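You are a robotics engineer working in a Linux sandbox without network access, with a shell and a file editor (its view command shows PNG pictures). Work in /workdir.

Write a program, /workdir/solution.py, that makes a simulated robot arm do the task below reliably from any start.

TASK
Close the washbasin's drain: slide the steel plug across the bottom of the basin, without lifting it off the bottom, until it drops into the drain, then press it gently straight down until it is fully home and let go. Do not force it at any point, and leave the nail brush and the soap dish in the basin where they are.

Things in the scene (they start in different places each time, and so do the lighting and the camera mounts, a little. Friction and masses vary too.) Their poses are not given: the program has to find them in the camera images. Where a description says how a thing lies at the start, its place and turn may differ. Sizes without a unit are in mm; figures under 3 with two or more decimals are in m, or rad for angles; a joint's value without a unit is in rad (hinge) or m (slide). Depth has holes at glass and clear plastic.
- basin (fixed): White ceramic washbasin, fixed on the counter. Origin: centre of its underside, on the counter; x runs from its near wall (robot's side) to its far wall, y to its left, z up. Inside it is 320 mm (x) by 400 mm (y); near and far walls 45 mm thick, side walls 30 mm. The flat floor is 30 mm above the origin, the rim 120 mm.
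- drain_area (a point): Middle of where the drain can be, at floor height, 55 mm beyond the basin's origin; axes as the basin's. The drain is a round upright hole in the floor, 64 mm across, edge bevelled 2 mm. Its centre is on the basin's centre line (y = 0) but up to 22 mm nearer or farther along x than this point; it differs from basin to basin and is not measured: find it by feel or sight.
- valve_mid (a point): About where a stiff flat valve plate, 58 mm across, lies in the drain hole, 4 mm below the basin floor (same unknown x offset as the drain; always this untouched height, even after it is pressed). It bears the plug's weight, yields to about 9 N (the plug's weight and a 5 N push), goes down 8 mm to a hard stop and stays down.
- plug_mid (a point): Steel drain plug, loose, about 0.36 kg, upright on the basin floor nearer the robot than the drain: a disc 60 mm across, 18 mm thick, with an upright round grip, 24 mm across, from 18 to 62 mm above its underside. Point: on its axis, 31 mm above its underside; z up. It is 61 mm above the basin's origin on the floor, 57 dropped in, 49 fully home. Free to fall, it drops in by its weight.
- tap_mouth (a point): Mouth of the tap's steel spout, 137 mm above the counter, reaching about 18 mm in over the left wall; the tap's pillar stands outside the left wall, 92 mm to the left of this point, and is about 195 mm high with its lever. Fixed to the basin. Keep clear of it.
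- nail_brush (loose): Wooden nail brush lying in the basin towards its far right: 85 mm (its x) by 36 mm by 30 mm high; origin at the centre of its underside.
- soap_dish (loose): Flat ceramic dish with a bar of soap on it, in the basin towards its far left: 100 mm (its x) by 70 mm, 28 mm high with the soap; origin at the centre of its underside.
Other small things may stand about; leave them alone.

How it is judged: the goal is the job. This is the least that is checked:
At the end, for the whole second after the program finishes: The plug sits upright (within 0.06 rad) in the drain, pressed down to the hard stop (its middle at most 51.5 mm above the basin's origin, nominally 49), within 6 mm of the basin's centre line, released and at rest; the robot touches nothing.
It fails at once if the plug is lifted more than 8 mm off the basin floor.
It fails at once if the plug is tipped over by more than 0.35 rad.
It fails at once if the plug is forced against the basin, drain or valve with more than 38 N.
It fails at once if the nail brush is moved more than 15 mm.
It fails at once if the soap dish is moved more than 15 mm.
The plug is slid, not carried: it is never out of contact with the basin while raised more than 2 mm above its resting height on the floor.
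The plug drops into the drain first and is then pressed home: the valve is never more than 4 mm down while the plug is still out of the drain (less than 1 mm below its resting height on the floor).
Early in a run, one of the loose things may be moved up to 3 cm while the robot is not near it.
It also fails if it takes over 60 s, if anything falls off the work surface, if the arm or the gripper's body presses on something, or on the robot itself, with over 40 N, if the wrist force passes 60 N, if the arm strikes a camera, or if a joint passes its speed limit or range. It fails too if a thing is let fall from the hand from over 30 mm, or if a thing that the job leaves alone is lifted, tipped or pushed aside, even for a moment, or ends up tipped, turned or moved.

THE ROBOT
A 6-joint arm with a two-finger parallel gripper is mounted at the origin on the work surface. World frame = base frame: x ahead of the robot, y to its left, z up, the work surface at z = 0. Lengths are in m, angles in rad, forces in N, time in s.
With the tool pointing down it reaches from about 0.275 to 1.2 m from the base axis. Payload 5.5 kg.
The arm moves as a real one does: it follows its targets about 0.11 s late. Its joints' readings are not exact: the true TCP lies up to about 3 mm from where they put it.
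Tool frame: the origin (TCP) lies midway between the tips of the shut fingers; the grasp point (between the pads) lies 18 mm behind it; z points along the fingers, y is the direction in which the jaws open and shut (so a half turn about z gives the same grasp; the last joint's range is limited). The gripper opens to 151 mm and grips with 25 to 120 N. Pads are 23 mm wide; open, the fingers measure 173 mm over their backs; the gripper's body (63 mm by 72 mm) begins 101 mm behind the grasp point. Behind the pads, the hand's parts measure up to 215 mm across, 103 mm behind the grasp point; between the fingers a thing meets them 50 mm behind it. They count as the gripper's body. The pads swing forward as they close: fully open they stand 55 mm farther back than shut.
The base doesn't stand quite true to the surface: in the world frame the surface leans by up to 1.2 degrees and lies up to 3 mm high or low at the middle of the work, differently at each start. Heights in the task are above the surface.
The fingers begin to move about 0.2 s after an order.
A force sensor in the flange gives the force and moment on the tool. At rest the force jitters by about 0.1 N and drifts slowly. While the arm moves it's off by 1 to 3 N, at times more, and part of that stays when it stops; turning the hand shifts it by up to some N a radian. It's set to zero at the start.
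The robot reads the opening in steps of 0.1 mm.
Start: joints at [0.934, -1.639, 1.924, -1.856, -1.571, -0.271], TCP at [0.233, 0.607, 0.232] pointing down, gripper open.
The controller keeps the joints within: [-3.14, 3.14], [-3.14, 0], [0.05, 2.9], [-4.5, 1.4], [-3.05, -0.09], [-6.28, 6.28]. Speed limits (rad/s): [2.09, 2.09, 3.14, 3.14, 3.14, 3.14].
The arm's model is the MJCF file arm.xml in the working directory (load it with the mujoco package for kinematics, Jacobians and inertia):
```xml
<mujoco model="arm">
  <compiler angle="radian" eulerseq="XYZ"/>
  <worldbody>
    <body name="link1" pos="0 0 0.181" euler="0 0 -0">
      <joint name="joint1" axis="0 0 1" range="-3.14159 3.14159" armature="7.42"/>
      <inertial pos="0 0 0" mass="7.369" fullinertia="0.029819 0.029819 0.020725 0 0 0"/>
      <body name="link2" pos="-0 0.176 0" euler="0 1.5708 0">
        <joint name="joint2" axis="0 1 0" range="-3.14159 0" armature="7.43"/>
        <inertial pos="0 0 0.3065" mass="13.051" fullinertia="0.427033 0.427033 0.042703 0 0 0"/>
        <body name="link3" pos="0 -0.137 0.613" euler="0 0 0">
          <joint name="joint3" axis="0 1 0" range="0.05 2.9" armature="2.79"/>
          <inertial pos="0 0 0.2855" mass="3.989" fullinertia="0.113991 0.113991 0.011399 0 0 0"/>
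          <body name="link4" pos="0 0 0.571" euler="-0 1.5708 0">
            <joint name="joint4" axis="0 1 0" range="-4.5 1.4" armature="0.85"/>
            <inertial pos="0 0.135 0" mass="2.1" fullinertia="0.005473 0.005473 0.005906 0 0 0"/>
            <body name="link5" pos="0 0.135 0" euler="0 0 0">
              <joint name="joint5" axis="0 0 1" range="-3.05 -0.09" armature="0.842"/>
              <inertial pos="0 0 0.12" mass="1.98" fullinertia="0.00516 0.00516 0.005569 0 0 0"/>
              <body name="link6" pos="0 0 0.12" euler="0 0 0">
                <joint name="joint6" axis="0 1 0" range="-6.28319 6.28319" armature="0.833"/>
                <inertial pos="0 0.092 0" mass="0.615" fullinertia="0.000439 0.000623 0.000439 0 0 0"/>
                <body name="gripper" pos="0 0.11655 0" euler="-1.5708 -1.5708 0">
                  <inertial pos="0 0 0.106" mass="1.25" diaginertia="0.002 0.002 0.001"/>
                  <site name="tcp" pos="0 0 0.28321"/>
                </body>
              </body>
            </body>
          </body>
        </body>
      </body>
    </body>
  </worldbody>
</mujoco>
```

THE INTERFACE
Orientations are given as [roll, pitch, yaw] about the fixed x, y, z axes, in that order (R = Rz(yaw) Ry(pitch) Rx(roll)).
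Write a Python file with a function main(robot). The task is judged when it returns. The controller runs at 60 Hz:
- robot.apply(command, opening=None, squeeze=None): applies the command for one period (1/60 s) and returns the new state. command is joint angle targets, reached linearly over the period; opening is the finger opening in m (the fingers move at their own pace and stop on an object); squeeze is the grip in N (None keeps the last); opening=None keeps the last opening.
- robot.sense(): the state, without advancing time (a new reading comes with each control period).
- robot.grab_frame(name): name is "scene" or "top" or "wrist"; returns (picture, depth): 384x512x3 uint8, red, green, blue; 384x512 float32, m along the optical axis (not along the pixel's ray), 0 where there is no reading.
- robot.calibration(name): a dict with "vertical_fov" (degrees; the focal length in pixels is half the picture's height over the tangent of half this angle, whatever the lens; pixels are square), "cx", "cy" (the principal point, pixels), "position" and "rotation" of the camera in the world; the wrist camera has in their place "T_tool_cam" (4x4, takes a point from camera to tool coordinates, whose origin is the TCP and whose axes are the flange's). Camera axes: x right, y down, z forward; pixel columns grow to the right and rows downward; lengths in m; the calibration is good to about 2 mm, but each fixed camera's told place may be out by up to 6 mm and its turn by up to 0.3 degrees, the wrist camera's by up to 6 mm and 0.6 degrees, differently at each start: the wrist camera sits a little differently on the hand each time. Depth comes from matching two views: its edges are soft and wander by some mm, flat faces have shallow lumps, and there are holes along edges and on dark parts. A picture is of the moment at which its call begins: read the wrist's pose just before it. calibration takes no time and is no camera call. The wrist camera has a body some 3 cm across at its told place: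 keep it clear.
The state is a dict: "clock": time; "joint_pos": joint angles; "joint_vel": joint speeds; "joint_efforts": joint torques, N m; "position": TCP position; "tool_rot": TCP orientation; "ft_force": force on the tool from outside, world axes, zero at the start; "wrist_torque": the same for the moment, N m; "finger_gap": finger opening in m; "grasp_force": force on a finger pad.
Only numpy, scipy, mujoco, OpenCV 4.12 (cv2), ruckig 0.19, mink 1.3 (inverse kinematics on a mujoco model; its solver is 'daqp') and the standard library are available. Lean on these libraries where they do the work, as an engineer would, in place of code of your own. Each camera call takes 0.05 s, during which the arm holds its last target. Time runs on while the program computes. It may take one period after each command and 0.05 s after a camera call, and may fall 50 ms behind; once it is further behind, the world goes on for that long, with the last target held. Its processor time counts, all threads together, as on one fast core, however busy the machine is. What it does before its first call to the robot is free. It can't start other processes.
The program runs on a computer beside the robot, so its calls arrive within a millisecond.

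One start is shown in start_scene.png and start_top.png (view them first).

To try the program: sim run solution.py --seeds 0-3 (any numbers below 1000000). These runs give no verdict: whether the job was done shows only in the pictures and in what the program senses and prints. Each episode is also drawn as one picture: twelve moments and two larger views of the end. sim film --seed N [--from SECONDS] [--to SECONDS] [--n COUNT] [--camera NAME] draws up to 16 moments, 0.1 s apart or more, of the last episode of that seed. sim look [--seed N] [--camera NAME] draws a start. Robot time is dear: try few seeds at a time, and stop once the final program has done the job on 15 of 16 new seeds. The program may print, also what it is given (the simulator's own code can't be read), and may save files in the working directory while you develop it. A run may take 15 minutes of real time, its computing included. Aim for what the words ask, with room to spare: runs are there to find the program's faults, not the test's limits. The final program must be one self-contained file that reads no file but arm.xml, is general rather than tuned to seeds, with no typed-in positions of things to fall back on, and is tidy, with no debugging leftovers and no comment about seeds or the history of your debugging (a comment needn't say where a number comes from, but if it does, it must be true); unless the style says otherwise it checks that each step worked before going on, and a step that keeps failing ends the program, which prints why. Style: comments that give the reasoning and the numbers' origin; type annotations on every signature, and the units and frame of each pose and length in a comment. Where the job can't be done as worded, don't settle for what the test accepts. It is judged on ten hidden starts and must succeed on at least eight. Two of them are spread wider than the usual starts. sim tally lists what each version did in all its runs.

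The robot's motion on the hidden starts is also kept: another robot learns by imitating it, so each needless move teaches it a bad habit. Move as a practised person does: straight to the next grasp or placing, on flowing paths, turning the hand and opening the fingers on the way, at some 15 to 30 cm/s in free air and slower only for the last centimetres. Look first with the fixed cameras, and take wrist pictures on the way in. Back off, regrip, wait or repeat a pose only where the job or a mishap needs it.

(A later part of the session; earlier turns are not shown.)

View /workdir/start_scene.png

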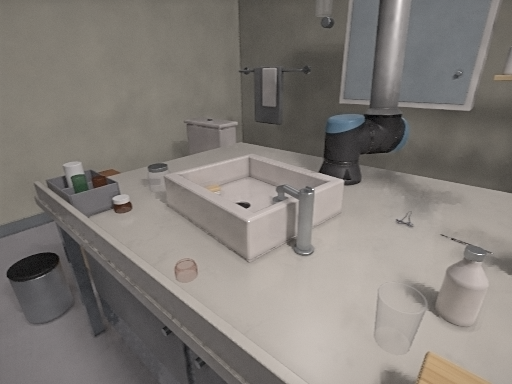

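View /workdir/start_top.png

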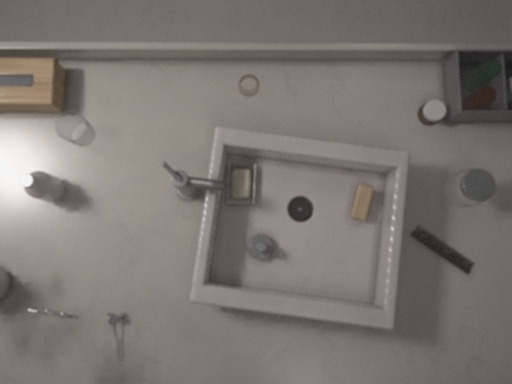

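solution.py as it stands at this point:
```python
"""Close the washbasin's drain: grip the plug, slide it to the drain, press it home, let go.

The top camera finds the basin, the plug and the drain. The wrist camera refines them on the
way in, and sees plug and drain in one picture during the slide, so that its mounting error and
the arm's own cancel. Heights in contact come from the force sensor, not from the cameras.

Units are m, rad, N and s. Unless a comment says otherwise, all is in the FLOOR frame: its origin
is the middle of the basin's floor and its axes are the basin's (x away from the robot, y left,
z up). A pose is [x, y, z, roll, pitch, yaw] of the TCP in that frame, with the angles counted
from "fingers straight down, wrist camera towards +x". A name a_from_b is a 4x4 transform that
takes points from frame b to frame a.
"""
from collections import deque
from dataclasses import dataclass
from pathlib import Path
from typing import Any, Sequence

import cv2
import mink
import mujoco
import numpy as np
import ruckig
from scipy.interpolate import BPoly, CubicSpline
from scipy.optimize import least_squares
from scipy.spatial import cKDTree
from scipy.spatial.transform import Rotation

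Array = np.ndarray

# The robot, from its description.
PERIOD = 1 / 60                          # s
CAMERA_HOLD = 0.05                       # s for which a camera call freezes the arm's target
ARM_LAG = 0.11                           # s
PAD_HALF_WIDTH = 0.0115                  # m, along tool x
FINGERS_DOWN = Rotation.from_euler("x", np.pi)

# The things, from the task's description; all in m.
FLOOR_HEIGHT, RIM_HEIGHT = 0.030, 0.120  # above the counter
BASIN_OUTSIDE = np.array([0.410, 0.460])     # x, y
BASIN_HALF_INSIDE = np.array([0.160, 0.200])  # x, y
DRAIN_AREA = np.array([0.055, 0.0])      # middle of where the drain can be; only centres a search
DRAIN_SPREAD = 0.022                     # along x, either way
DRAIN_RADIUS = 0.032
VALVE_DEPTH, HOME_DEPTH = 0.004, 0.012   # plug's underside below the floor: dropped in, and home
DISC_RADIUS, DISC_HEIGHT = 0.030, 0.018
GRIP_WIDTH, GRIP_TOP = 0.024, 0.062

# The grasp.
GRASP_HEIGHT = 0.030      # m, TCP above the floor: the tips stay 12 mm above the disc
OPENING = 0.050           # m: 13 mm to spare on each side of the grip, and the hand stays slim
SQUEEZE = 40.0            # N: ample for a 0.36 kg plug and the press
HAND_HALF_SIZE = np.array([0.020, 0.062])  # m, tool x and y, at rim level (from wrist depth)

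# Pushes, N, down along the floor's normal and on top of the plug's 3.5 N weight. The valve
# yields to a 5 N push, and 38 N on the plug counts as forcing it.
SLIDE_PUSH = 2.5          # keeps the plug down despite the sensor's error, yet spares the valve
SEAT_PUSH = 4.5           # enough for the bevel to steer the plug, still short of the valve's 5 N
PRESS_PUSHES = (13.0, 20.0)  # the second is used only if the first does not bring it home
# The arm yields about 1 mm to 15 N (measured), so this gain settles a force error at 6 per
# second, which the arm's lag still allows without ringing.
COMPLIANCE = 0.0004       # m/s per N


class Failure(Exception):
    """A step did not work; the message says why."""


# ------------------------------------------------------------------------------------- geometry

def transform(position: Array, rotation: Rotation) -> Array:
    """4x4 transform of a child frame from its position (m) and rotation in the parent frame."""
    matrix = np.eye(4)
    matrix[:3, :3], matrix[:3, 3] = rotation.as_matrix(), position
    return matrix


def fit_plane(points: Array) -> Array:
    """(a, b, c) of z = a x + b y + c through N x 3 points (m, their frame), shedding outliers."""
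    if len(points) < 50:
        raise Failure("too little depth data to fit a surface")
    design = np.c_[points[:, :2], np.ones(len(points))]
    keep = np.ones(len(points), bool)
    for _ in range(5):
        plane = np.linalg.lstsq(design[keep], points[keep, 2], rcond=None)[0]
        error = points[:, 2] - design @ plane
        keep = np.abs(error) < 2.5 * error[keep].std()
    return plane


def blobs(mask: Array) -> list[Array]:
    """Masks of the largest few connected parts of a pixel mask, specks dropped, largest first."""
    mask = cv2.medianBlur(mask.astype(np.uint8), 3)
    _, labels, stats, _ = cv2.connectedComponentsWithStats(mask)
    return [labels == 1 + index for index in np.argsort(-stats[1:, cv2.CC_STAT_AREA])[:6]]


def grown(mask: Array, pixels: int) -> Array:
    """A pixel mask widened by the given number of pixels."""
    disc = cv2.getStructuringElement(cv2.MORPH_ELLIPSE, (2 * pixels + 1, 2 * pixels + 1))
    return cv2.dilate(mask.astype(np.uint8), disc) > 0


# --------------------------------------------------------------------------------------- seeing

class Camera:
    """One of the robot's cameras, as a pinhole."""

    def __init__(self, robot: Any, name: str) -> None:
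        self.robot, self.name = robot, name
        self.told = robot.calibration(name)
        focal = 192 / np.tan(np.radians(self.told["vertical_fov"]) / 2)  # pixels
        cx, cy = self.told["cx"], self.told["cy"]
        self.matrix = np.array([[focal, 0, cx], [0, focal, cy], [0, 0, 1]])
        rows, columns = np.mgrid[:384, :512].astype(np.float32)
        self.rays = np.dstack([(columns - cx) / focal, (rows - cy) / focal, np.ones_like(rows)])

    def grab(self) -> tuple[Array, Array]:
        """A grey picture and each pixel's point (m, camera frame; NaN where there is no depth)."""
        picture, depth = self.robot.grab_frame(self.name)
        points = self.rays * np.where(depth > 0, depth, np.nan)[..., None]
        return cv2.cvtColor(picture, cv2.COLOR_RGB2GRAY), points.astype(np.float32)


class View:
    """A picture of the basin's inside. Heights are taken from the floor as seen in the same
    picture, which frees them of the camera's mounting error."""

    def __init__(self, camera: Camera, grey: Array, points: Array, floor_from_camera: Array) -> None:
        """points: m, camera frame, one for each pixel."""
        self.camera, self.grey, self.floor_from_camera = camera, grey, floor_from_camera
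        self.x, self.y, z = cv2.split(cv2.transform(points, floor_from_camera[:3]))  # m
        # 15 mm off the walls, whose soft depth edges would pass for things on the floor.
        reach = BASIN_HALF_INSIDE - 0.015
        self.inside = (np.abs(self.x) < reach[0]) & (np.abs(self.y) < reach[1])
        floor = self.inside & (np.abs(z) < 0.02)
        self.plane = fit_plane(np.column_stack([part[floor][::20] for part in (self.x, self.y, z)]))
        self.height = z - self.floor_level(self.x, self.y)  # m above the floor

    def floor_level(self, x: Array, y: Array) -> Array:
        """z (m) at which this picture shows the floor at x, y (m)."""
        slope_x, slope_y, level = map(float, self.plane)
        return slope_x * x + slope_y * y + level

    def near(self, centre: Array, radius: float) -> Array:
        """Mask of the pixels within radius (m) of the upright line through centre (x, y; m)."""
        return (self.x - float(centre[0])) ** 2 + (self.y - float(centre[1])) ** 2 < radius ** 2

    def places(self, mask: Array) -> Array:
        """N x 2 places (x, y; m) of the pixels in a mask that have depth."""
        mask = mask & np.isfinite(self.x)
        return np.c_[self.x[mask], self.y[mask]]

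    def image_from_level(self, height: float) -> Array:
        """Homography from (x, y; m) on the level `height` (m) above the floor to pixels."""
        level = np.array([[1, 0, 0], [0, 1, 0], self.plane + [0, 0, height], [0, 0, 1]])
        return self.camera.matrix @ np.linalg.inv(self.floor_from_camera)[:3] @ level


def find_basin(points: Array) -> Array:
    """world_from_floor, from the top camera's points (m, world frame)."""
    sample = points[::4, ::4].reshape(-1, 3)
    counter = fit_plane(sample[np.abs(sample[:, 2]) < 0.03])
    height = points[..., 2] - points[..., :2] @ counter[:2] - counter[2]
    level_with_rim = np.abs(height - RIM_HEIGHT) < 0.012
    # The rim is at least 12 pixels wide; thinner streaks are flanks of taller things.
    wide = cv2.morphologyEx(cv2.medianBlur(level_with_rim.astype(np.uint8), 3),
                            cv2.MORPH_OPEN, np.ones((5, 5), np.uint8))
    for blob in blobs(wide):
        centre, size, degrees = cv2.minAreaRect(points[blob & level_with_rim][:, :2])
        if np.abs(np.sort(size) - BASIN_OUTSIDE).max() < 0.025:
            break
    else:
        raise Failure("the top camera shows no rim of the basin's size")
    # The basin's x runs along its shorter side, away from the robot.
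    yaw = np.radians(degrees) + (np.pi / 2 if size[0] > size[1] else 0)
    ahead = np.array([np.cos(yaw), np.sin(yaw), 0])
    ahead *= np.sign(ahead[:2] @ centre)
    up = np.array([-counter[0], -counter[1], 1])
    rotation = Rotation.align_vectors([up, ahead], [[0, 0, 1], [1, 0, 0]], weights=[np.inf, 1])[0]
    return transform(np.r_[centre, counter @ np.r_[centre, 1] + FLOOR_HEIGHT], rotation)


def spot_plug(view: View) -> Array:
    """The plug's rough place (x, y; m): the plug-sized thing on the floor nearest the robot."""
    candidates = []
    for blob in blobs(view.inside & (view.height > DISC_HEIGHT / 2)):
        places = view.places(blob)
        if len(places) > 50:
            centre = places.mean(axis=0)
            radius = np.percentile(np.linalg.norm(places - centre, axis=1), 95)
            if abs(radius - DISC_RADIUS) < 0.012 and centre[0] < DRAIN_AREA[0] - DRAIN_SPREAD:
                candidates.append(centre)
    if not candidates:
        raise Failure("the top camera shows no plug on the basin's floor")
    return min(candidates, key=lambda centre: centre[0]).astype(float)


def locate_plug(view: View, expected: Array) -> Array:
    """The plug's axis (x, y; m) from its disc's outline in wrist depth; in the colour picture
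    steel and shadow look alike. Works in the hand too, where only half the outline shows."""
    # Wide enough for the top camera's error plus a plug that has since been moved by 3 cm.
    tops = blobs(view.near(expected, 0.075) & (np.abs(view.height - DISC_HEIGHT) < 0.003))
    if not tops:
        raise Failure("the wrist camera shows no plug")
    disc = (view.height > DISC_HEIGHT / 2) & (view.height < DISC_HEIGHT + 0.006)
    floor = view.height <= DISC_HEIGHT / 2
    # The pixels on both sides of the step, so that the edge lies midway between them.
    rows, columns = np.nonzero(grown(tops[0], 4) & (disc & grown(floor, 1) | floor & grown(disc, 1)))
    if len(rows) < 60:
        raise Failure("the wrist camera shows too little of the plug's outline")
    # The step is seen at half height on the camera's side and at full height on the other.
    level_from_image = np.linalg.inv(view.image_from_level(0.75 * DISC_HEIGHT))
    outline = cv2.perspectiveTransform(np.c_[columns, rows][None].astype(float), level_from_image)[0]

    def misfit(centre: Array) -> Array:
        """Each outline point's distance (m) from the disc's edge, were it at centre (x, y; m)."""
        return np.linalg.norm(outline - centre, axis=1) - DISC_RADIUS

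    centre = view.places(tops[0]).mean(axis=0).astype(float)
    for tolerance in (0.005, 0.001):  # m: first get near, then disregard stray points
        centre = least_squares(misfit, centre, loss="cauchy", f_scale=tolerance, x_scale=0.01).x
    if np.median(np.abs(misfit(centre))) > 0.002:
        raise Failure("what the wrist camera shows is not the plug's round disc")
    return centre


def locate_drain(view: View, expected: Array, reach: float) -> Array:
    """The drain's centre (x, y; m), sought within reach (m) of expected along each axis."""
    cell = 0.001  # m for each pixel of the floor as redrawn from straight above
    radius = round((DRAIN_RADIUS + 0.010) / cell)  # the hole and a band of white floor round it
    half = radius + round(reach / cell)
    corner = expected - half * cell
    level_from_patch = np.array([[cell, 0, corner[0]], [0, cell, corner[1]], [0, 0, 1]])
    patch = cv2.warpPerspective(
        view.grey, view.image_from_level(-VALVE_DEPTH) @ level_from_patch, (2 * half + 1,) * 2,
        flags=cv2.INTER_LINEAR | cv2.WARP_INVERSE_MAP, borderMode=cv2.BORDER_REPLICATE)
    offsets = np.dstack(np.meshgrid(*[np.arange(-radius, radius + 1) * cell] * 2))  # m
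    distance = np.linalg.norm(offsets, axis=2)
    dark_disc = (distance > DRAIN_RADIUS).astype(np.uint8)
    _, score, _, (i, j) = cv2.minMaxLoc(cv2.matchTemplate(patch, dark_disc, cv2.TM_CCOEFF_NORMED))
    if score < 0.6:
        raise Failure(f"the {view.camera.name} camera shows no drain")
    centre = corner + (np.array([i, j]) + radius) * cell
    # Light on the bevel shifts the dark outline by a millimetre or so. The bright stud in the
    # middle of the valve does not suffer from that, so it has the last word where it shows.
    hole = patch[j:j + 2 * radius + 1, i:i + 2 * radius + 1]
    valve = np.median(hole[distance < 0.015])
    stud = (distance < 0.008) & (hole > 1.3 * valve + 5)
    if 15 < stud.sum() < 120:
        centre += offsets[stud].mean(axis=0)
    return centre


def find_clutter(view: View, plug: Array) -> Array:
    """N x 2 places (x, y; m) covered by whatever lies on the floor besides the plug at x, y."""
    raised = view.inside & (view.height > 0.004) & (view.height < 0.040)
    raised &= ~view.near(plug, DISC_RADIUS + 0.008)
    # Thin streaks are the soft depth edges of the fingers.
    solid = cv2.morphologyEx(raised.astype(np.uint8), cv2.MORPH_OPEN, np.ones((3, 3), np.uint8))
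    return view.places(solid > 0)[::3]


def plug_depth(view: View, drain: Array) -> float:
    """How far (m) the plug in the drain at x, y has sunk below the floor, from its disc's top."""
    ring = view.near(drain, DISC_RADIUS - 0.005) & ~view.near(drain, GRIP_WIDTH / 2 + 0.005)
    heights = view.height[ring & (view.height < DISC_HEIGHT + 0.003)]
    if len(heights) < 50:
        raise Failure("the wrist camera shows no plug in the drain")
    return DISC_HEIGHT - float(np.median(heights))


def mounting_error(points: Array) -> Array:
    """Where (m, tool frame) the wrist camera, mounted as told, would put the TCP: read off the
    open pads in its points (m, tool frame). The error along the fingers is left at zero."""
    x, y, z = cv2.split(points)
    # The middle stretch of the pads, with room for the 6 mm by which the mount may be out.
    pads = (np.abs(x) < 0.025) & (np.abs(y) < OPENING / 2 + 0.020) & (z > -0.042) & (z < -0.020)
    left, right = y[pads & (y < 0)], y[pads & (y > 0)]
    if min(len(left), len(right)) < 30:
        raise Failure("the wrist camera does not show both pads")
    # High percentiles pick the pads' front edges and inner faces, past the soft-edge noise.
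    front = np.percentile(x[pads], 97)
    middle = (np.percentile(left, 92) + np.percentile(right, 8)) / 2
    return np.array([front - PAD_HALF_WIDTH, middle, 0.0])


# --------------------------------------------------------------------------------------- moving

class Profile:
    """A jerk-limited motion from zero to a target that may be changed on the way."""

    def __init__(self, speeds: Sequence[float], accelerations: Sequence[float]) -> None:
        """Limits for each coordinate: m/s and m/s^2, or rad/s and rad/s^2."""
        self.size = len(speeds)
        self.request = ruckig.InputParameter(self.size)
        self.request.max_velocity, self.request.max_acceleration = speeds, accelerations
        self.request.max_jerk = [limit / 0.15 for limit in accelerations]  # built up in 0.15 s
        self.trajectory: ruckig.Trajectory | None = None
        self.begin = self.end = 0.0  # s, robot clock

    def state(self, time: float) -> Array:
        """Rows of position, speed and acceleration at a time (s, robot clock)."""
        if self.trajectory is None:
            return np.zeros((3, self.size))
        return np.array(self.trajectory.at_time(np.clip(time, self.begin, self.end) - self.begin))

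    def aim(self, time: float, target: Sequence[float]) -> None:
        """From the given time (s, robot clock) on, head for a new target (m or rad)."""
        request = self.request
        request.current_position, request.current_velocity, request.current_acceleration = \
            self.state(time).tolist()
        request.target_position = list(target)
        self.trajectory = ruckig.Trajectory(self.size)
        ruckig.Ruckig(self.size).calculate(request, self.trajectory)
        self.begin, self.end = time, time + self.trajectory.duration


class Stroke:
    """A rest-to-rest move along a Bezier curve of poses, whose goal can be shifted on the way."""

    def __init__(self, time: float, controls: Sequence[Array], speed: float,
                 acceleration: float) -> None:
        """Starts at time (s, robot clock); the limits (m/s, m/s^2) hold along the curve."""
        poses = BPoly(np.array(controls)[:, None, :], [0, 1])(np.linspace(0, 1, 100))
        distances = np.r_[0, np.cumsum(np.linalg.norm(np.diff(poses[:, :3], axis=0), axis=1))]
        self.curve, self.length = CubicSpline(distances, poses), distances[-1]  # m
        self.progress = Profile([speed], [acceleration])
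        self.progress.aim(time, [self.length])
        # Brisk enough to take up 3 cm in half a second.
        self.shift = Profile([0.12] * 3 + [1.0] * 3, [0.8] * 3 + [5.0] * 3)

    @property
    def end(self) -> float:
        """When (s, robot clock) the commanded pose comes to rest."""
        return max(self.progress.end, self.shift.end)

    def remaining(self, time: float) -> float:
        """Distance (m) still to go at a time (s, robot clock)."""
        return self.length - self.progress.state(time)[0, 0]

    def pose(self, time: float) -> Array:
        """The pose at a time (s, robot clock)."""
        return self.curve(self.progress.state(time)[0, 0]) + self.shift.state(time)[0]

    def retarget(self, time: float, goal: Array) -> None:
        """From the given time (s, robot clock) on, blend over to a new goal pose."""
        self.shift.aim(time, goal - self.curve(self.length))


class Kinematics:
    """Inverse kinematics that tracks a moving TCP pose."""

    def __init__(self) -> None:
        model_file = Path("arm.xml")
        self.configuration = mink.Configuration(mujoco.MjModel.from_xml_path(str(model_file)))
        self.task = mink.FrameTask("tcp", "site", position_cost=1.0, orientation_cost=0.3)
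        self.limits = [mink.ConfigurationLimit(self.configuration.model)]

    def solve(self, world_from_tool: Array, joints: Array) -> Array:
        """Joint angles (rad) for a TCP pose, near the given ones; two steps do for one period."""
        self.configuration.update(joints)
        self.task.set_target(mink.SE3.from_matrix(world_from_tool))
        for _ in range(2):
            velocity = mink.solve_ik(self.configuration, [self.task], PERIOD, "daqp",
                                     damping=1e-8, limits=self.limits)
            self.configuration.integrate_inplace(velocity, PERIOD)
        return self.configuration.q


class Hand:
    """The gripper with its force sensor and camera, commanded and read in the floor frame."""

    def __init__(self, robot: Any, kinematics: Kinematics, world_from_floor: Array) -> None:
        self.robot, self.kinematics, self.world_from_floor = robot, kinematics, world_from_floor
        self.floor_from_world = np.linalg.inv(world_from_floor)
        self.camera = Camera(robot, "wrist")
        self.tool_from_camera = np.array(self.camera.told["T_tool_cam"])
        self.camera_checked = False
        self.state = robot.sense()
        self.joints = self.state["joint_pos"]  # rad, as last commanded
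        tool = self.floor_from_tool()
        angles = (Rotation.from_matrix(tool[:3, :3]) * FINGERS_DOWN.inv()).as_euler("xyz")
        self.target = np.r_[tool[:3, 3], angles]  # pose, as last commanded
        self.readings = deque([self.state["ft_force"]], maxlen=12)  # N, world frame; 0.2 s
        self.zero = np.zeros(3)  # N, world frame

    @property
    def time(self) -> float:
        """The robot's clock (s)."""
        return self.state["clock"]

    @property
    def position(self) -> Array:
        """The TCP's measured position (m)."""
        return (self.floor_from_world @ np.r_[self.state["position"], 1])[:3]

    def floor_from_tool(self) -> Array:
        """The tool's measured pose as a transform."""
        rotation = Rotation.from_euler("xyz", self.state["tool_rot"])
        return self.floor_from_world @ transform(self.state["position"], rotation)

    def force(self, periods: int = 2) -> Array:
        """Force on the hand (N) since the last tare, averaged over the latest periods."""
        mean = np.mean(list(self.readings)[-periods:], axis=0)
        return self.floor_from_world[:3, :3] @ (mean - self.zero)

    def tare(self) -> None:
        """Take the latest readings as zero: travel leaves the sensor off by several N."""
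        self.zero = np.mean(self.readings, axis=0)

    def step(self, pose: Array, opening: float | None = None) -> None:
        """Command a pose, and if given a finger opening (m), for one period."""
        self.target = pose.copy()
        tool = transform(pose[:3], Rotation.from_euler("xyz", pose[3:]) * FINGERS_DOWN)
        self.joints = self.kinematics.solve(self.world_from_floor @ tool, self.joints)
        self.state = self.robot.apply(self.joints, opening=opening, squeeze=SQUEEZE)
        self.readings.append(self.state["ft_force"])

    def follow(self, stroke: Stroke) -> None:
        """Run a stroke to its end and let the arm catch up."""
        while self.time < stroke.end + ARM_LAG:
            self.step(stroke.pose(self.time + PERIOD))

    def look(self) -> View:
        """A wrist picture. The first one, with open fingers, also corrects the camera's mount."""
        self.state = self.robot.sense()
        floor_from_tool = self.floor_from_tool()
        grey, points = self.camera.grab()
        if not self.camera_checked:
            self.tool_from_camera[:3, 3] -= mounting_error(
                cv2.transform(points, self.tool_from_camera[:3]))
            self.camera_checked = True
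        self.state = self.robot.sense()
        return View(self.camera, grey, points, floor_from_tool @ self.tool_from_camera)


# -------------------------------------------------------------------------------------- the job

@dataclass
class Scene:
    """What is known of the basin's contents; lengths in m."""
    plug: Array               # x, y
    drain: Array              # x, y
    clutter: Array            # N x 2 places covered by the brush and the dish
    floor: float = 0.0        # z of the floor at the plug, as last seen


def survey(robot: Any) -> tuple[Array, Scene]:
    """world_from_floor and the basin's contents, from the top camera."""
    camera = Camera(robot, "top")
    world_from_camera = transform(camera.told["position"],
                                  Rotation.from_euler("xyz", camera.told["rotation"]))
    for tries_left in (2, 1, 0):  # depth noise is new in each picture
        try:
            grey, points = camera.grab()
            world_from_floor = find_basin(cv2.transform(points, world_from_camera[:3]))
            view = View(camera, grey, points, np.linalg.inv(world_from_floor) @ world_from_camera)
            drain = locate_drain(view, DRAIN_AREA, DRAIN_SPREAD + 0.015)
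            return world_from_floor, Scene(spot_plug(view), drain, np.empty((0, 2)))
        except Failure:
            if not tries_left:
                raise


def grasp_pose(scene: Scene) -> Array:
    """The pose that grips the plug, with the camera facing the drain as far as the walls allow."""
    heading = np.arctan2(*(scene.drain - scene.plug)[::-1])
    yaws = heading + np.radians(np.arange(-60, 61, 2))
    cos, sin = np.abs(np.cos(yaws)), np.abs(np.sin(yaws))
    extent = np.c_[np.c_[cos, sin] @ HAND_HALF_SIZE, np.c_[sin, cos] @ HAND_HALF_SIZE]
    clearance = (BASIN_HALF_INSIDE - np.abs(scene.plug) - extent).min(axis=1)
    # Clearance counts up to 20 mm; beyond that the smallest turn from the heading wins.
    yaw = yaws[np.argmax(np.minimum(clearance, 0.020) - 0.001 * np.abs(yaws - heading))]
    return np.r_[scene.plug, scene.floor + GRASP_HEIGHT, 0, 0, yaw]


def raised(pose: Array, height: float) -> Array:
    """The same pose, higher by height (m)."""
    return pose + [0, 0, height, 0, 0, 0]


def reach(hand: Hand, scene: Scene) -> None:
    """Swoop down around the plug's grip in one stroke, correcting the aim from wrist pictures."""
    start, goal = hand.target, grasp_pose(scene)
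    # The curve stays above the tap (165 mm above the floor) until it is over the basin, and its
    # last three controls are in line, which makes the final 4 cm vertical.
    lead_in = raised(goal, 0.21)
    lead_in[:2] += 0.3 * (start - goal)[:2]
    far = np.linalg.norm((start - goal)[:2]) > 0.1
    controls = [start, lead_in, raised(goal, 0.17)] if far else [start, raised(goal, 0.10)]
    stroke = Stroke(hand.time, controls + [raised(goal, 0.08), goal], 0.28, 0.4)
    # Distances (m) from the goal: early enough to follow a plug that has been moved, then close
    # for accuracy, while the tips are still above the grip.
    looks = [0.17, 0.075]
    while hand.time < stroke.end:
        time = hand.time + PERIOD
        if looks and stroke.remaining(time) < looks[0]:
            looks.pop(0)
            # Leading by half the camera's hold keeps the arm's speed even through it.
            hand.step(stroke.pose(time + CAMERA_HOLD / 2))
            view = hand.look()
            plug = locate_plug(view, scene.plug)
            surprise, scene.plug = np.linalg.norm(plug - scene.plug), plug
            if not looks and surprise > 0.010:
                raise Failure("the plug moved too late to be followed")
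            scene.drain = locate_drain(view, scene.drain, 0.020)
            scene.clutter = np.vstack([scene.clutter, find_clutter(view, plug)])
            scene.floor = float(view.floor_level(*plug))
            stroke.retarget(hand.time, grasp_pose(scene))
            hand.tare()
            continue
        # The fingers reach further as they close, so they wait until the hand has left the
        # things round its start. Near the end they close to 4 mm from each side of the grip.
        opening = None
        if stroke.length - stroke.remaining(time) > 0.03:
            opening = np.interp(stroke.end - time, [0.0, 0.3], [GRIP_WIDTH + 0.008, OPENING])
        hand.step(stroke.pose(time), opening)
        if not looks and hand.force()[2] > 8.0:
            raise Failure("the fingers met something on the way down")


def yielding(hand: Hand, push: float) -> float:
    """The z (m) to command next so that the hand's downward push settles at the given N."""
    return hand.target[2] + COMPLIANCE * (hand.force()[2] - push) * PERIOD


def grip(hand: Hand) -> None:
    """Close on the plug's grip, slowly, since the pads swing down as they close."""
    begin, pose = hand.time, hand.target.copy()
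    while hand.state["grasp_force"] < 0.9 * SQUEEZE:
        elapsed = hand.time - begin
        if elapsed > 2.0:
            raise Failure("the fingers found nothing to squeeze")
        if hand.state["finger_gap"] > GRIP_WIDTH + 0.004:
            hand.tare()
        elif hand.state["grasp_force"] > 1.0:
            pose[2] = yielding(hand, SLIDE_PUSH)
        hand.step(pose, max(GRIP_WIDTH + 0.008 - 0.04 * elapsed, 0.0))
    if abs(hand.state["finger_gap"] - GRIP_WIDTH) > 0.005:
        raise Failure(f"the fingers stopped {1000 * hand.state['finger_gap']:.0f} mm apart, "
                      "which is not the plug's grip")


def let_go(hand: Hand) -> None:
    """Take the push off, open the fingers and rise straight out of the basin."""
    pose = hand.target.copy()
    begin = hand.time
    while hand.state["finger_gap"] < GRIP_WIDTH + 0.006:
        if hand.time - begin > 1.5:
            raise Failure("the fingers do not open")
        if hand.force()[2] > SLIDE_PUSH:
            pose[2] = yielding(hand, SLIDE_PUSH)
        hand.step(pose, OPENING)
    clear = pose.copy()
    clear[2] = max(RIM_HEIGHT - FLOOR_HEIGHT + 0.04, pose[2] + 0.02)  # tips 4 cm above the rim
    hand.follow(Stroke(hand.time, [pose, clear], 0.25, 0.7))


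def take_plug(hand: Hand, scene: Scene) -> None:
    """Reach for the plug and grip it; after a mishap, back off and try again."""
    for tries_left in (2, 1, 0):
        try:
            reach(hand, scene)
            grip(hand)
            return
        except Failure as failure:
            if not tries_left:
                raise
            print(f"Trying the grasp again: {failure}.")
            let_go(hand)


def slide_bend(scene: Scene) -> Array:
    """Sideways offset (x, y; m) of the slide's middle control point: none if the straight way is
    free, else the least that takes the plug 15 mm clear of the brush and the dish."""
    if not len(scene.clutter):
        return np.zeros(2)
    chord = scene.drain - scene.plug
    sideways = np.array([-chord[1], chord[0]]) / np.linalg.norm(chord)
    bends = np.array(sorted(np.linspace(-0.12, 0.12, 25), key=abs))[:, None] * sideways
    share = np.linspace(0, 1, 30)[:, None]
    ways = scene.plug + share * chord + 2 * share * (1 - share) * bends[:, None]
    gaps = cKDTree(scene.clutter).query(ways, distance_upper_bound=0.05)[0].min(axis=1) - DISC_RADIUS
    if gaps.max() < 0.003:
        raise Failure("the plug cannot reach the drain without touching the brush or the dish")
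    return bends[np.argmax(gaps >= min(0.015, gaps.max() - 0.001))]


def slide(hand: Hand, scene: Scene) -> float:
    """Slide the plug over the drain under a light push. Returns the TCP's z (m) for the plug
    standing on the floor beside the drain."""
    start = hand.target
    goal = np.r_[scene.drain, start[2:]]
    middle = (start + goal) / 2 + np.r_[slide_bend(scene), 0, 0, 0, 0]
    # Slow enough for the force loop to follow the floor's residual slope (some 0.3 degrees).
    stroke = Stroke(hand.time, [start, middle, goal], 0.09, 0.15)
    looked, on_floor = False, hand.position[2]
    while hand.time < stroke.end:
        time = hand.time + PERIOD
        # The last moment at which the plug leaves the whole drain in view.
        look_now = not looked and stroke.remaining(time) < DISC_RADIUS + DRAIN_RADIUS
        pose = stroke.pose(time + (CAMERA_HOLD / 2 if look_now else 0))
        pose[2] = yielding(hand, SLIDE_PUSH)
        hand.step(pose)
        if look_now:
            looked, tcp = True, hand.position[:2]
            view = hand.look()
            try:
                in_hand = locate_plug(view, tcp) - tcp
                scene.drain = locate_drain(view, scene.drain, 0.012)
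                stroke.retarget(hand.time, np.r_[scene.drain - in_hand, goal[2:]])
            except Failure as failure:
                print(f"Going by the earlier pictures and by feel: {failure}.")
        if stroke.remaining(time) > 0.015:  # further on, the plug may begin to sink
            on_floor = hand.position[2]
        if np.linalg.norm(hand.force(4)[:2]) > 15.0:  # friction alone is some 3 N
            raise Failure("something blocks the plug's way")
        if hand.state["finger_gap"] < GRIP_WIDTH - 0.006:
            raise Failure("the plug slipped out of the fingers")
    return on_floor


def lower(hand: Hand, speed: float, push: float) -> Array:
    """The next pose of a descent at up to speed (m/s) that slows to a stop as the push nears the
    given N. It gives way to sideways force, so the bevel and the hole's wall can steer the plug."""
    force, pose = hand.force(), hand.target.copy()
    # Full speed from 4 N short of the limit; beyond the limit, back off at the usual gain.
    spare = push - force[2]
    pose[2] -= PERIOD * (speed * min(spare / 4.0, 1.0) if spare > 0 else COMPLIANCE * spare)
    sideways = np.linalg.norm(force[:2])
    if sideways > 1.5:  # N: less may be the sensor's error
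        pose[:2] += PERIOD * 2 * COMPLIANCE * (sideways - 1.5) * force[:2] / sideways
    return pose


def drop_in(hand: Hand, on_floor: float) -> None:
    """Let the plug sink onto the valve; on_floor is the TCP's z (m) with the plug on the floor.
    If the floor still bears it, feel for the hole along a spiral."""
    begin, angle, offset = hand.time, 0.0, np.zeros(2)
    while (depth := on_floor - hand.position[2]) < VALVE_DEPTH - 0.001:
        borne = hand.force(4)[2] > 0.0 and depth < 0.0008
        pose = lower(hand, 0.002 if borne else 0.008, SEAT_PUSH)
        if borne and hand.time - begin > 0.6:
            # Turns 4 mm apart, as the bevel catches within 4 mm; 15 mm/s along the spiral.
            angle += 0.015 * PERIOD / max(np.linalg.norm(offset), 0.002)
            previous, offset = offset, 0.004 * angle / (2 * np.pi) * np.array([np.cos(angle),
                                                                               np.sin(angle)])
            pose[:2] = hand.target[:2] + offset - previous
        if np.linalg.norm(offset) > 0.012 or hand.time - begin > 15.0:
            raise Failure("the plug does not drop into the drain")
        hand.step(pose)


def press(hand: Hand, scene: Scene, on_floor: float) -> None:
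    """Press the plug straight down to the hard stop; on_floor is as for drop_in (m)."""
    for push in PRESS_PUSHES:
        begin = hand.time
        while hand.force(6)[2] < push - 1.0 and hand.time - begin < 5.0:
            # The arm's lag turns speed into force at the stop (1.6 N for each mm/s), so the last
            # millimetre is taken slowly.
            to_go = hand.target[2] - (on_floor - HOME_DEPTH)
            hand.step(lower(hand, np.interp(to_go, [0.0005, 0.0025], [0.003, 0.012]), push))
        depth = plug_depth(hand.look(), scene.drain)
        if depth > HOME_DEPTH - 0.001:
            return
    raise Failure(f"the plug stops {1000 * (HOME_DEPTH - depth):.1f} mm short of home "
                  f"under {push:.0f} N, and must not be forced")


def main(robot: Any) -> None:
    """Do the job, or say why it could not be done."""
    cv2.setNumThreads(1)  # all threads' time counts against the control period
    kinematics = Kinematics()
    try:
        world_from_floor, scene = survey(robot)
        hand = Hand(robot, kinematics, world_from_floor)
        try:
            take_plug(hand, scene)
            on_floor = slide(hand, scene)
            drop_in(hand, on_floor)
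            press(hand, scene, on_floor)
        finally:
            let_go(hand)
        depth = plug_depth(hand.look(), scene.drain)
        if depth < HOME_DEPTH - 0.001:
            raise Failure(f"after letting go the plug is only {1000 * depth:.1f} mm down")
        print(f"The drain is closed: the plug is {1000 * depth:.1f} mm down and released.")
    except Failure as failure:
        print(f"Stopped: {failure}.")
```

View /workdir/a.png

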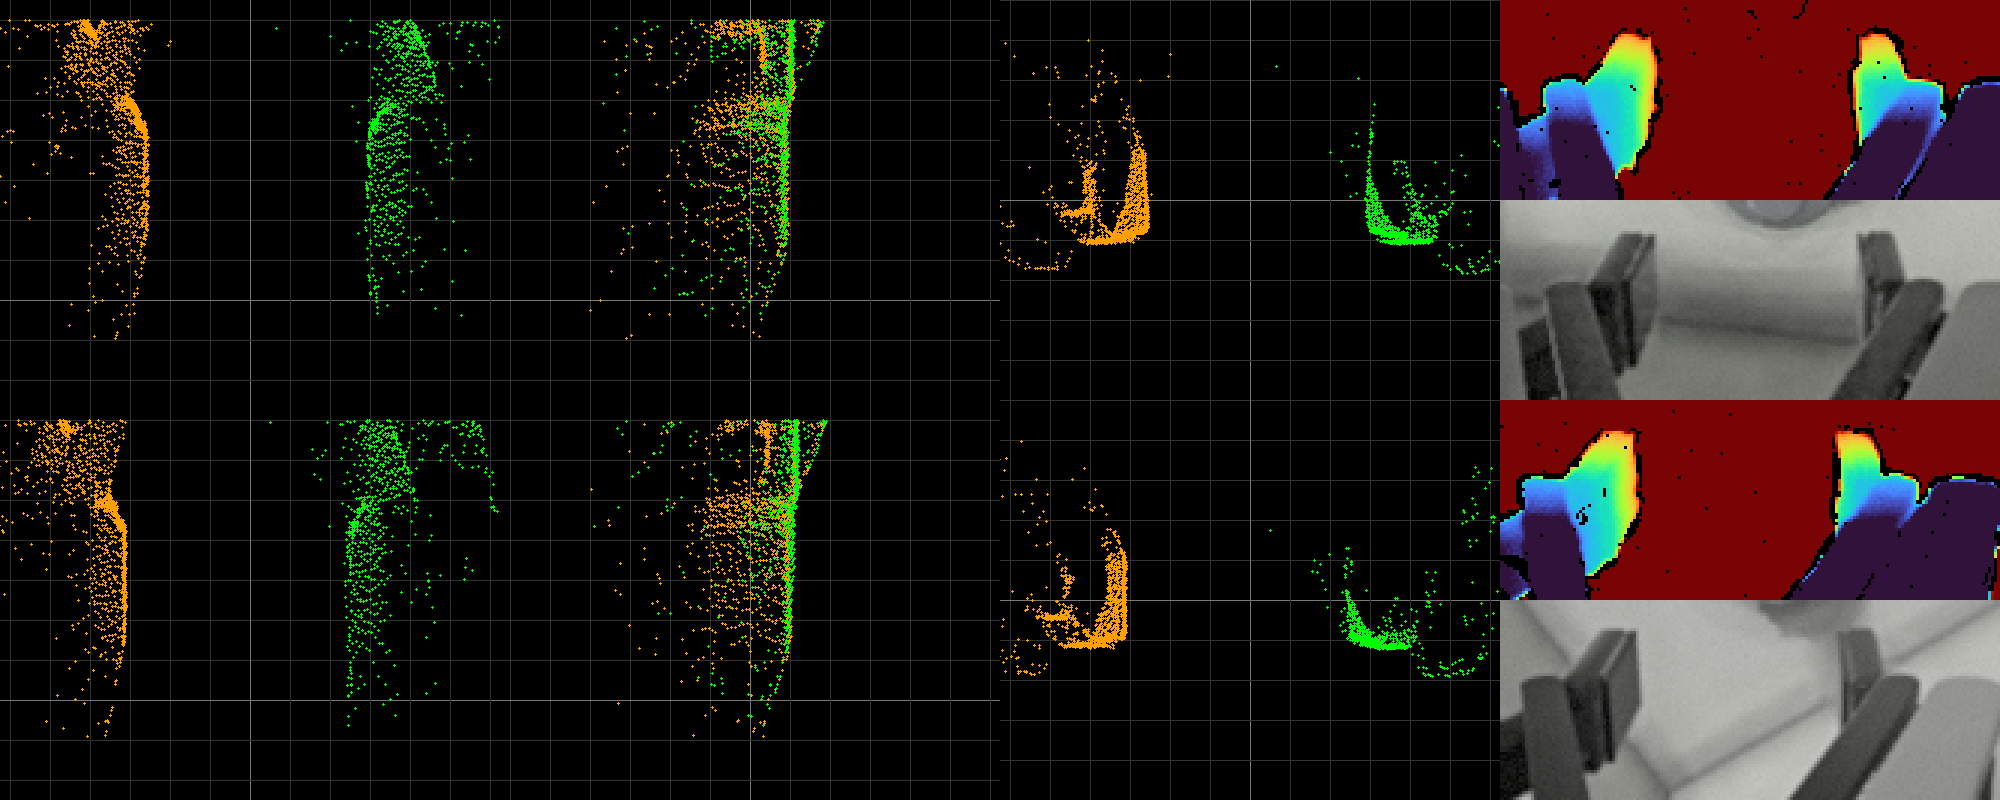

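```bash
cd /workdir; python - <<'E'
import solution as S, numpy as np, pickle, glob, cv2
from scipy.spatial.transform import Rotation as Ro
class R:
    def __init__(s,f,c): s.f=f;s.c=c
    def calibration(s,n): return s.c
    def grab_frame(s,n): return s.f
for fn in sorted(glob.glob('data/p*')):
    d=pickle.load(open(fn,'rb')); c=S.Camera(R(d['top'],d['top_c']),'top'); g,P=c.grab()
    T=S.transform(c.told['position'],Ro.from_euler('xyz',c.told['rotation'])); points=cv2.transform(P,T[:3]); print(points.dtype,points.shape)
    sample = points[::4, ::4].reshape(-1, 3)
    counter = S.fit_plane(sample[np.abs(sample[:, 2]) < 0.03]); print(counter)
    height = points[..., 2] - points[..., :2] @ counter[:2] - counter[2]
    l = np.abs(height - .12) < 0.012
    wide = cv2.morphologyEx(cv2.medianBlur(l.astype(np.uint8), 3),cv2.MORPH_OPEN, np.ones((5, 5), np.uint8))
    for b in S.blobs(wide): print(b.sum(),(b&l).sum(), cv2.minAreaRect(points[b&l][:,:2]) if (b&l).sum() else None)
E
```

```text
float32 (384, 512, 3)
[ 0.00672145  0.01452228 -0.00124409]
Traceback (most recent call last):
  File "<stdin>", line 15, in <module>
cv2.error: OpenCV(4.12.0) /io/opencv/modules/imgproc/src/convhull.cpp:143: error: (-215:Assertion failed) total >= 0 && (depth == CV_32F || depth == CV_32S) in function 'convexHull'
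```

```bash
cd /workdir; sed -i 's/points\[blob & level_with_rim\]\[:, :2\]/points[blob \& level_with_rim, :2]/' solution.py; python t6.py
```

View /workdir/a.png

```text
[605.  -53.   32.1] [ -57.2 -127.3] [57.4  2.1] 0.01891183853149414
[560.   86.1  33.6] [-72.7 -18.1] [67.   0.6] 0.014065742492675781
[571.2 180.8  27.5] [-79.6  77. ] [44.8 -2. ] 0.01355743408203125
[506.  -88.1  27.4] [-88.2  -5.4] [37.4  1.9] 0.014275550842285156
220 [-2.   1.9  0. ] [-5.6 -3.4] [61.3 -6.3] 1970 0.016
0.14 [-2.1  1.9  0. ] [-5.7 -3.4] [61.3 -6.6] 2760 0.014
0.09 [-2.3  1.8  0. ] [-5.3 -4.5] [61.4 -7. ] 3153 0.011
open [-2.4  0.2  0. ] [-5.4 -4.5] [61.6 -7.1] 3782 0.015
grip [-1.8  0.1  0. ] [-5.2 -2.2] [61.6 -7.1] 3811 0.011
mid [-1.8 -0.1  0. ] [-5.1 -2. ] [61.5 -6.7] 6239 0.011
end [-1.7  0.   0. ] [-5.2 -2.4] [61.6 -6.1] 5190 0.011
220 [-0.9 -3.3  0. ] [ 3.2 -6.2] [46.2 -9.4] 1298 0.010
0.14 [-0.8 -3.4  0. ] [ 2.9 -6.8] [45.9 -9.3] 1821 0.010
0.09 [-0.8 -3.4  0. ] [ 2.4 -6.5] [45.9 -9.3] 2533 0.011
open [5.7 0.3 0. ] [ 2.9 -6.5] [45.8 -9.1] 3867 0.014
grip [ 5.8 -0.3  0. ] [ 7.3 -0.3] [45.7 -9.1] 3865 0.010
mid [ 5.6 -0.3  0. ] [ 7.  -0.3] [46.1 -9.2] 3540 0.013
end [ 5.9 -0.3  0. ] [ 7.2 -0.4] [46.6 -9. ] 4561 0.011
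```

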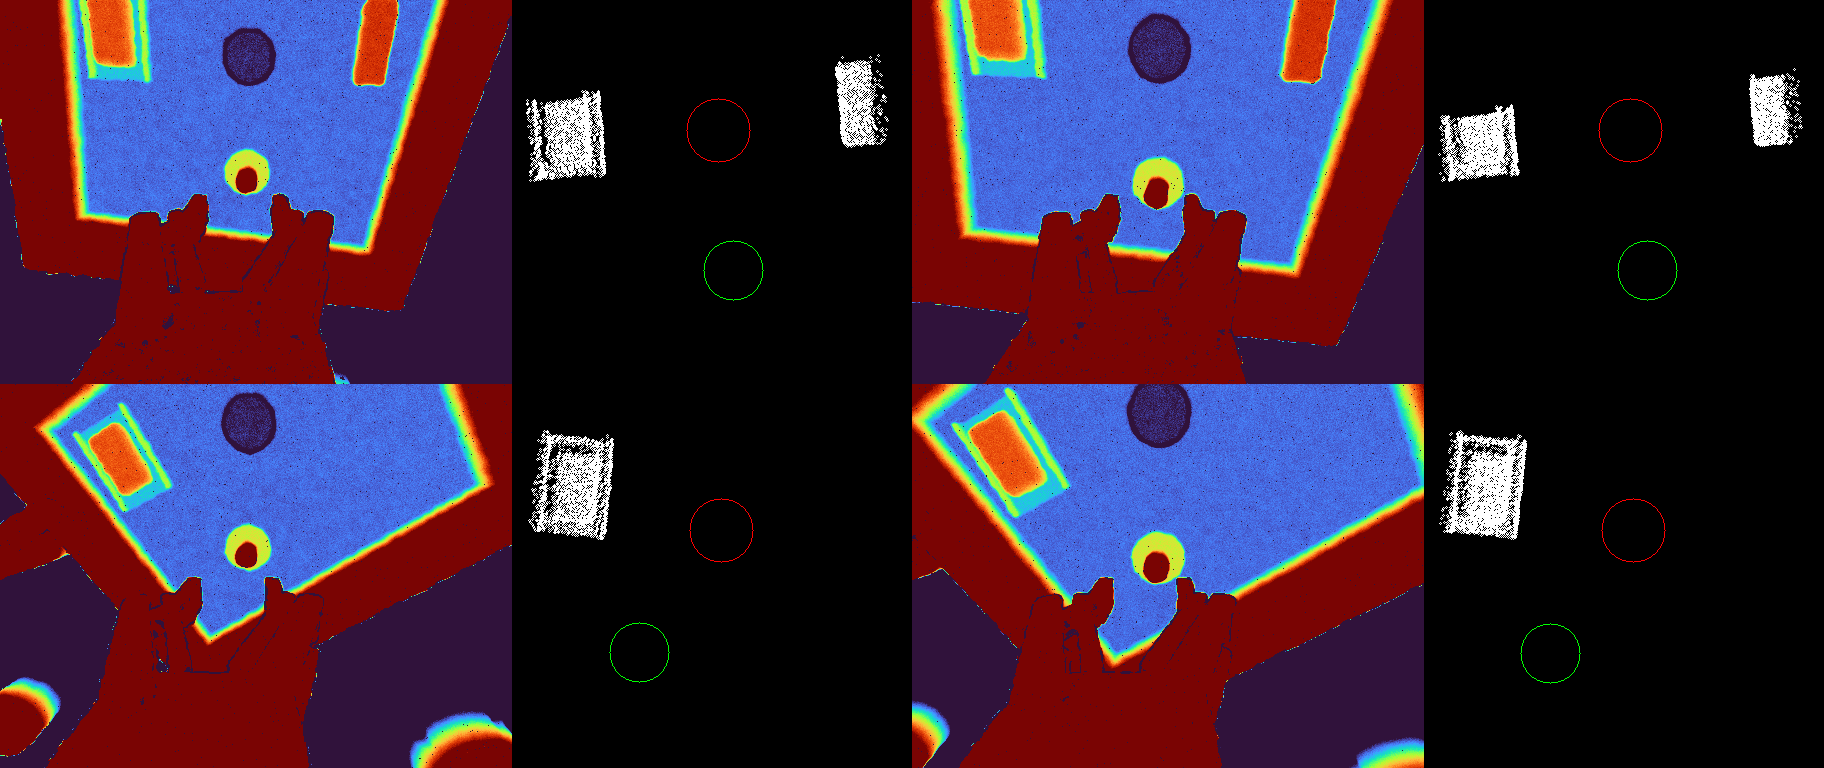

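```bash
cd /workdir; python - <<'E'
s=open('solution.py').read()
s=s.replace('''        return self.camera.matrix @ np.linalg.inv(self.floor_from_camera)[:3] @ level
''','''        return self.camera.matrix @ np.linalg.inv(self.floor_from_camera)[:3] @ level

    def shows(self, centre: Array, radius: float) -> bool:
        """Whether a circle on the floor (centre x, y and radius in m) lies inside the picture."""
        angles = np.linspace(0, 2 * np.pi, 12)
        circle = centre + radius * np.c_[np.cos(angles), np.sin(angles)]
        pixels = cv2.perspectiveTransform(circle[None], self.image_from_level(0.0))
        return bool(np.all((pixels >= 0) & (pixels < self.grey.shape[::-1])))
''')
s=s.replace('''            scene.drain = locate_drain(view, scene.drain, 0.020)
''','''            if view.shows(scene.drain, DRAIN_RADIUS + 0.010):
                scene.drain = locate_drain(view, scene.drain, DRAIN_DOUBT)
''')
s=s.replace("locate_drain(view, scene.drain, 0.012)","locate_drain(view, scene.drain, DRAIN_DOUBT)")
s=s.replace('''# The grasp.
''','''DRAIN_DOUBT = 0.025       # m: covers the told errors of both cameras and the arm, added up

# The grasp.
''')
s=s.replace("(view.height > 0.004) & (view.height < 0.040)","(view.height > 0.003) & (view.height < 0.040)")
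open('solution.py','w').write(s)
E
cat > run.sh <<'E'
cat solution.py harness.txt > dev.py; sim run dev.py --seeds $1
E
sh run.sh 0-2
```

```text
seed 0: ran (10.6 s)
  peaks (forces smoothed over 0.04 s; joint_speed as a share of its limit): {'wrist_N': 16.2, 'joint_speed': 0.29}
  printed:
    The drain is closed: the plug is 11.9 mm down and released.
    key 111_17 basin [0.56  0.086] yaw -0.25
    drain [67.   0.6]; spot_plug [-72.7 -18.1]; mounting_error [-2.1  2.   0. ]; plug [-76.9 -20.2]; find_clutter 1546; plug [-76.6 -20.2]; find_clutter 2446; slide_bend [-0.  0.]; plug [-2.9 -8.8]; drain [63.6 -4.3]; plug_depth 12.2; plug_depth 11.9
      reach    0.07-3.35 Fz -5.7..1.6 lat 9.1 z 191.6->33.5 cpu 27
      grip     3.37-3.85 Fz -0.2..8.1 lat 2.0 z 33.3->33.1 cpu 1
      slide    3.87-6.22 Fz -4.8..5.6 lat 2.8 z 33.1->32.5 cpu 9
      drop_in  6.23-6.58 Fz -4.5..-3.8 lat 0.9 z 32.5->30.1 cpu 1
      press    6.60-7.87 Fz -3.9..14.2 lat 4.3 z 30.0->21.2 cpu 2
      let_go   7.93-8.18 Fz -3.4..14.8 lat 4.5 z 21.1->21.1 cpu 5
      follow   8.20-9.25 Fz -3.0..1.4 lat 2.0 z 21.1->130.0 cpu 2
seed 1: ran (10.1 s)
  peaks (forces smoothed over 0.04 s; joint_speed as a share of its limit): {'wrist_N': 15.06, 'joint_speed': 0.26}
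  printed:
    The drain is closed: the plug is 12.0 mm down and released.
    key 114_36 basin [0.571 0.181] yaw 0.23
    drain [44.8 -2. ]; spot_plug [-79.6  77. ]; mounting_error [-0.9 -3.2  0. ]; plug [-78.3  69.6]; find_clutter 1066; plug [-77.5  69.7]; find_clutter 2095; slide_bend [0. 0.]; plug [-15.8  34.2]; drain [ 45.4 -13.3]; plug_depth 12.1; plug_depth 12.0
      reach    0.07-2.90 Fz -4.3..3.0 lat 7.7 z 196.6->37.3 cpu 22
      grip     2.92-3.40 Fz -0.2..7.8 lat 1.6 z 37.1->37.0 cpu 1
      slide    3.42-5.73 Fz -4.5..5.6 lat 2.7 z 37.0->36.8 cpu 13
      drop_in  5.75-6.10 Fz -4.0..-3.3 lat 1.2 z 36.8->34.4 cpu 1
      press    6.12-7.38 Fz -3.9..13.9 lat 4.6 z 34.3->25.5 cpu 2
      let_go   7.45-7.70 Fz -2.6..14.5 lat 4.8 z 25.5->25.4 cpu 3
      follow   7.72-8.75 Fz -3.1..1.0 lat 1.7 z 25.4->130.0 cpu 1
seed 2: ran (11.8 s)
  peaks (forces smoothed over 0.04 s; joint_speed as a share of its limit): {'wrist_N': 15.93, 'joint_speed': 0.33}
  printed:
    The drain is closed: the plug is 12.1 mm down and released.
    key 121_-10 basin [ 0.605 -0.053] yaw -0.21
    drain [57.4  2.1]; spot_plug [ -57.2 -127.3]; mounting_error [-3.   1.9  0. ]; plug [ -63.4 -136. ]; drain [54.5 -9. ]; find_clutter 641; plug [ -62.3 -134.8]; find_clutter 840; slide_bend [-0.  0.]; plug [  6.8 -60.2]; drain [54.4 -5.1]; plug_depth 12.0; plug_depth 12.1
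      reach    0.07-4.20 Fz -5.0..1.4 lat 7.0 z 192.9->28.3 cpu 20
      grip     4.22-4.70 Fz -0.0..7.8 lat 3.3 z 28.1->28.0 cpu 1
      slide    4.72-7.37 Fz -5.1..5.1 lat 4.4 z 28.0->26.7 cpu 12
      drop_in  7.38-7.70 Fz -5.2..-4.4 lat 1.4 z 26.7->24.6 cpu 1
      press    7.72-9.05 Fz -5.3..14.0 lat 5.4 z 24.5->15.5 cpu 2
      let_go   9.12-9.37 Fz -3.7..14.6 lat 5.2 z 15.5->15.3 cpu 5
      follow   9.38-10.45 Fz -3.5..0.3 lat 1.6 z 15.3->130.0 cpu 1
seed 0 drawn, picture: /workdir/pics/film_9_0.png
seed 1 drawn, picture: /workdir/pics/film_9_1.png
seed 2 drawn, picture: /workdir/pics/film_9_2.png
3 run
```

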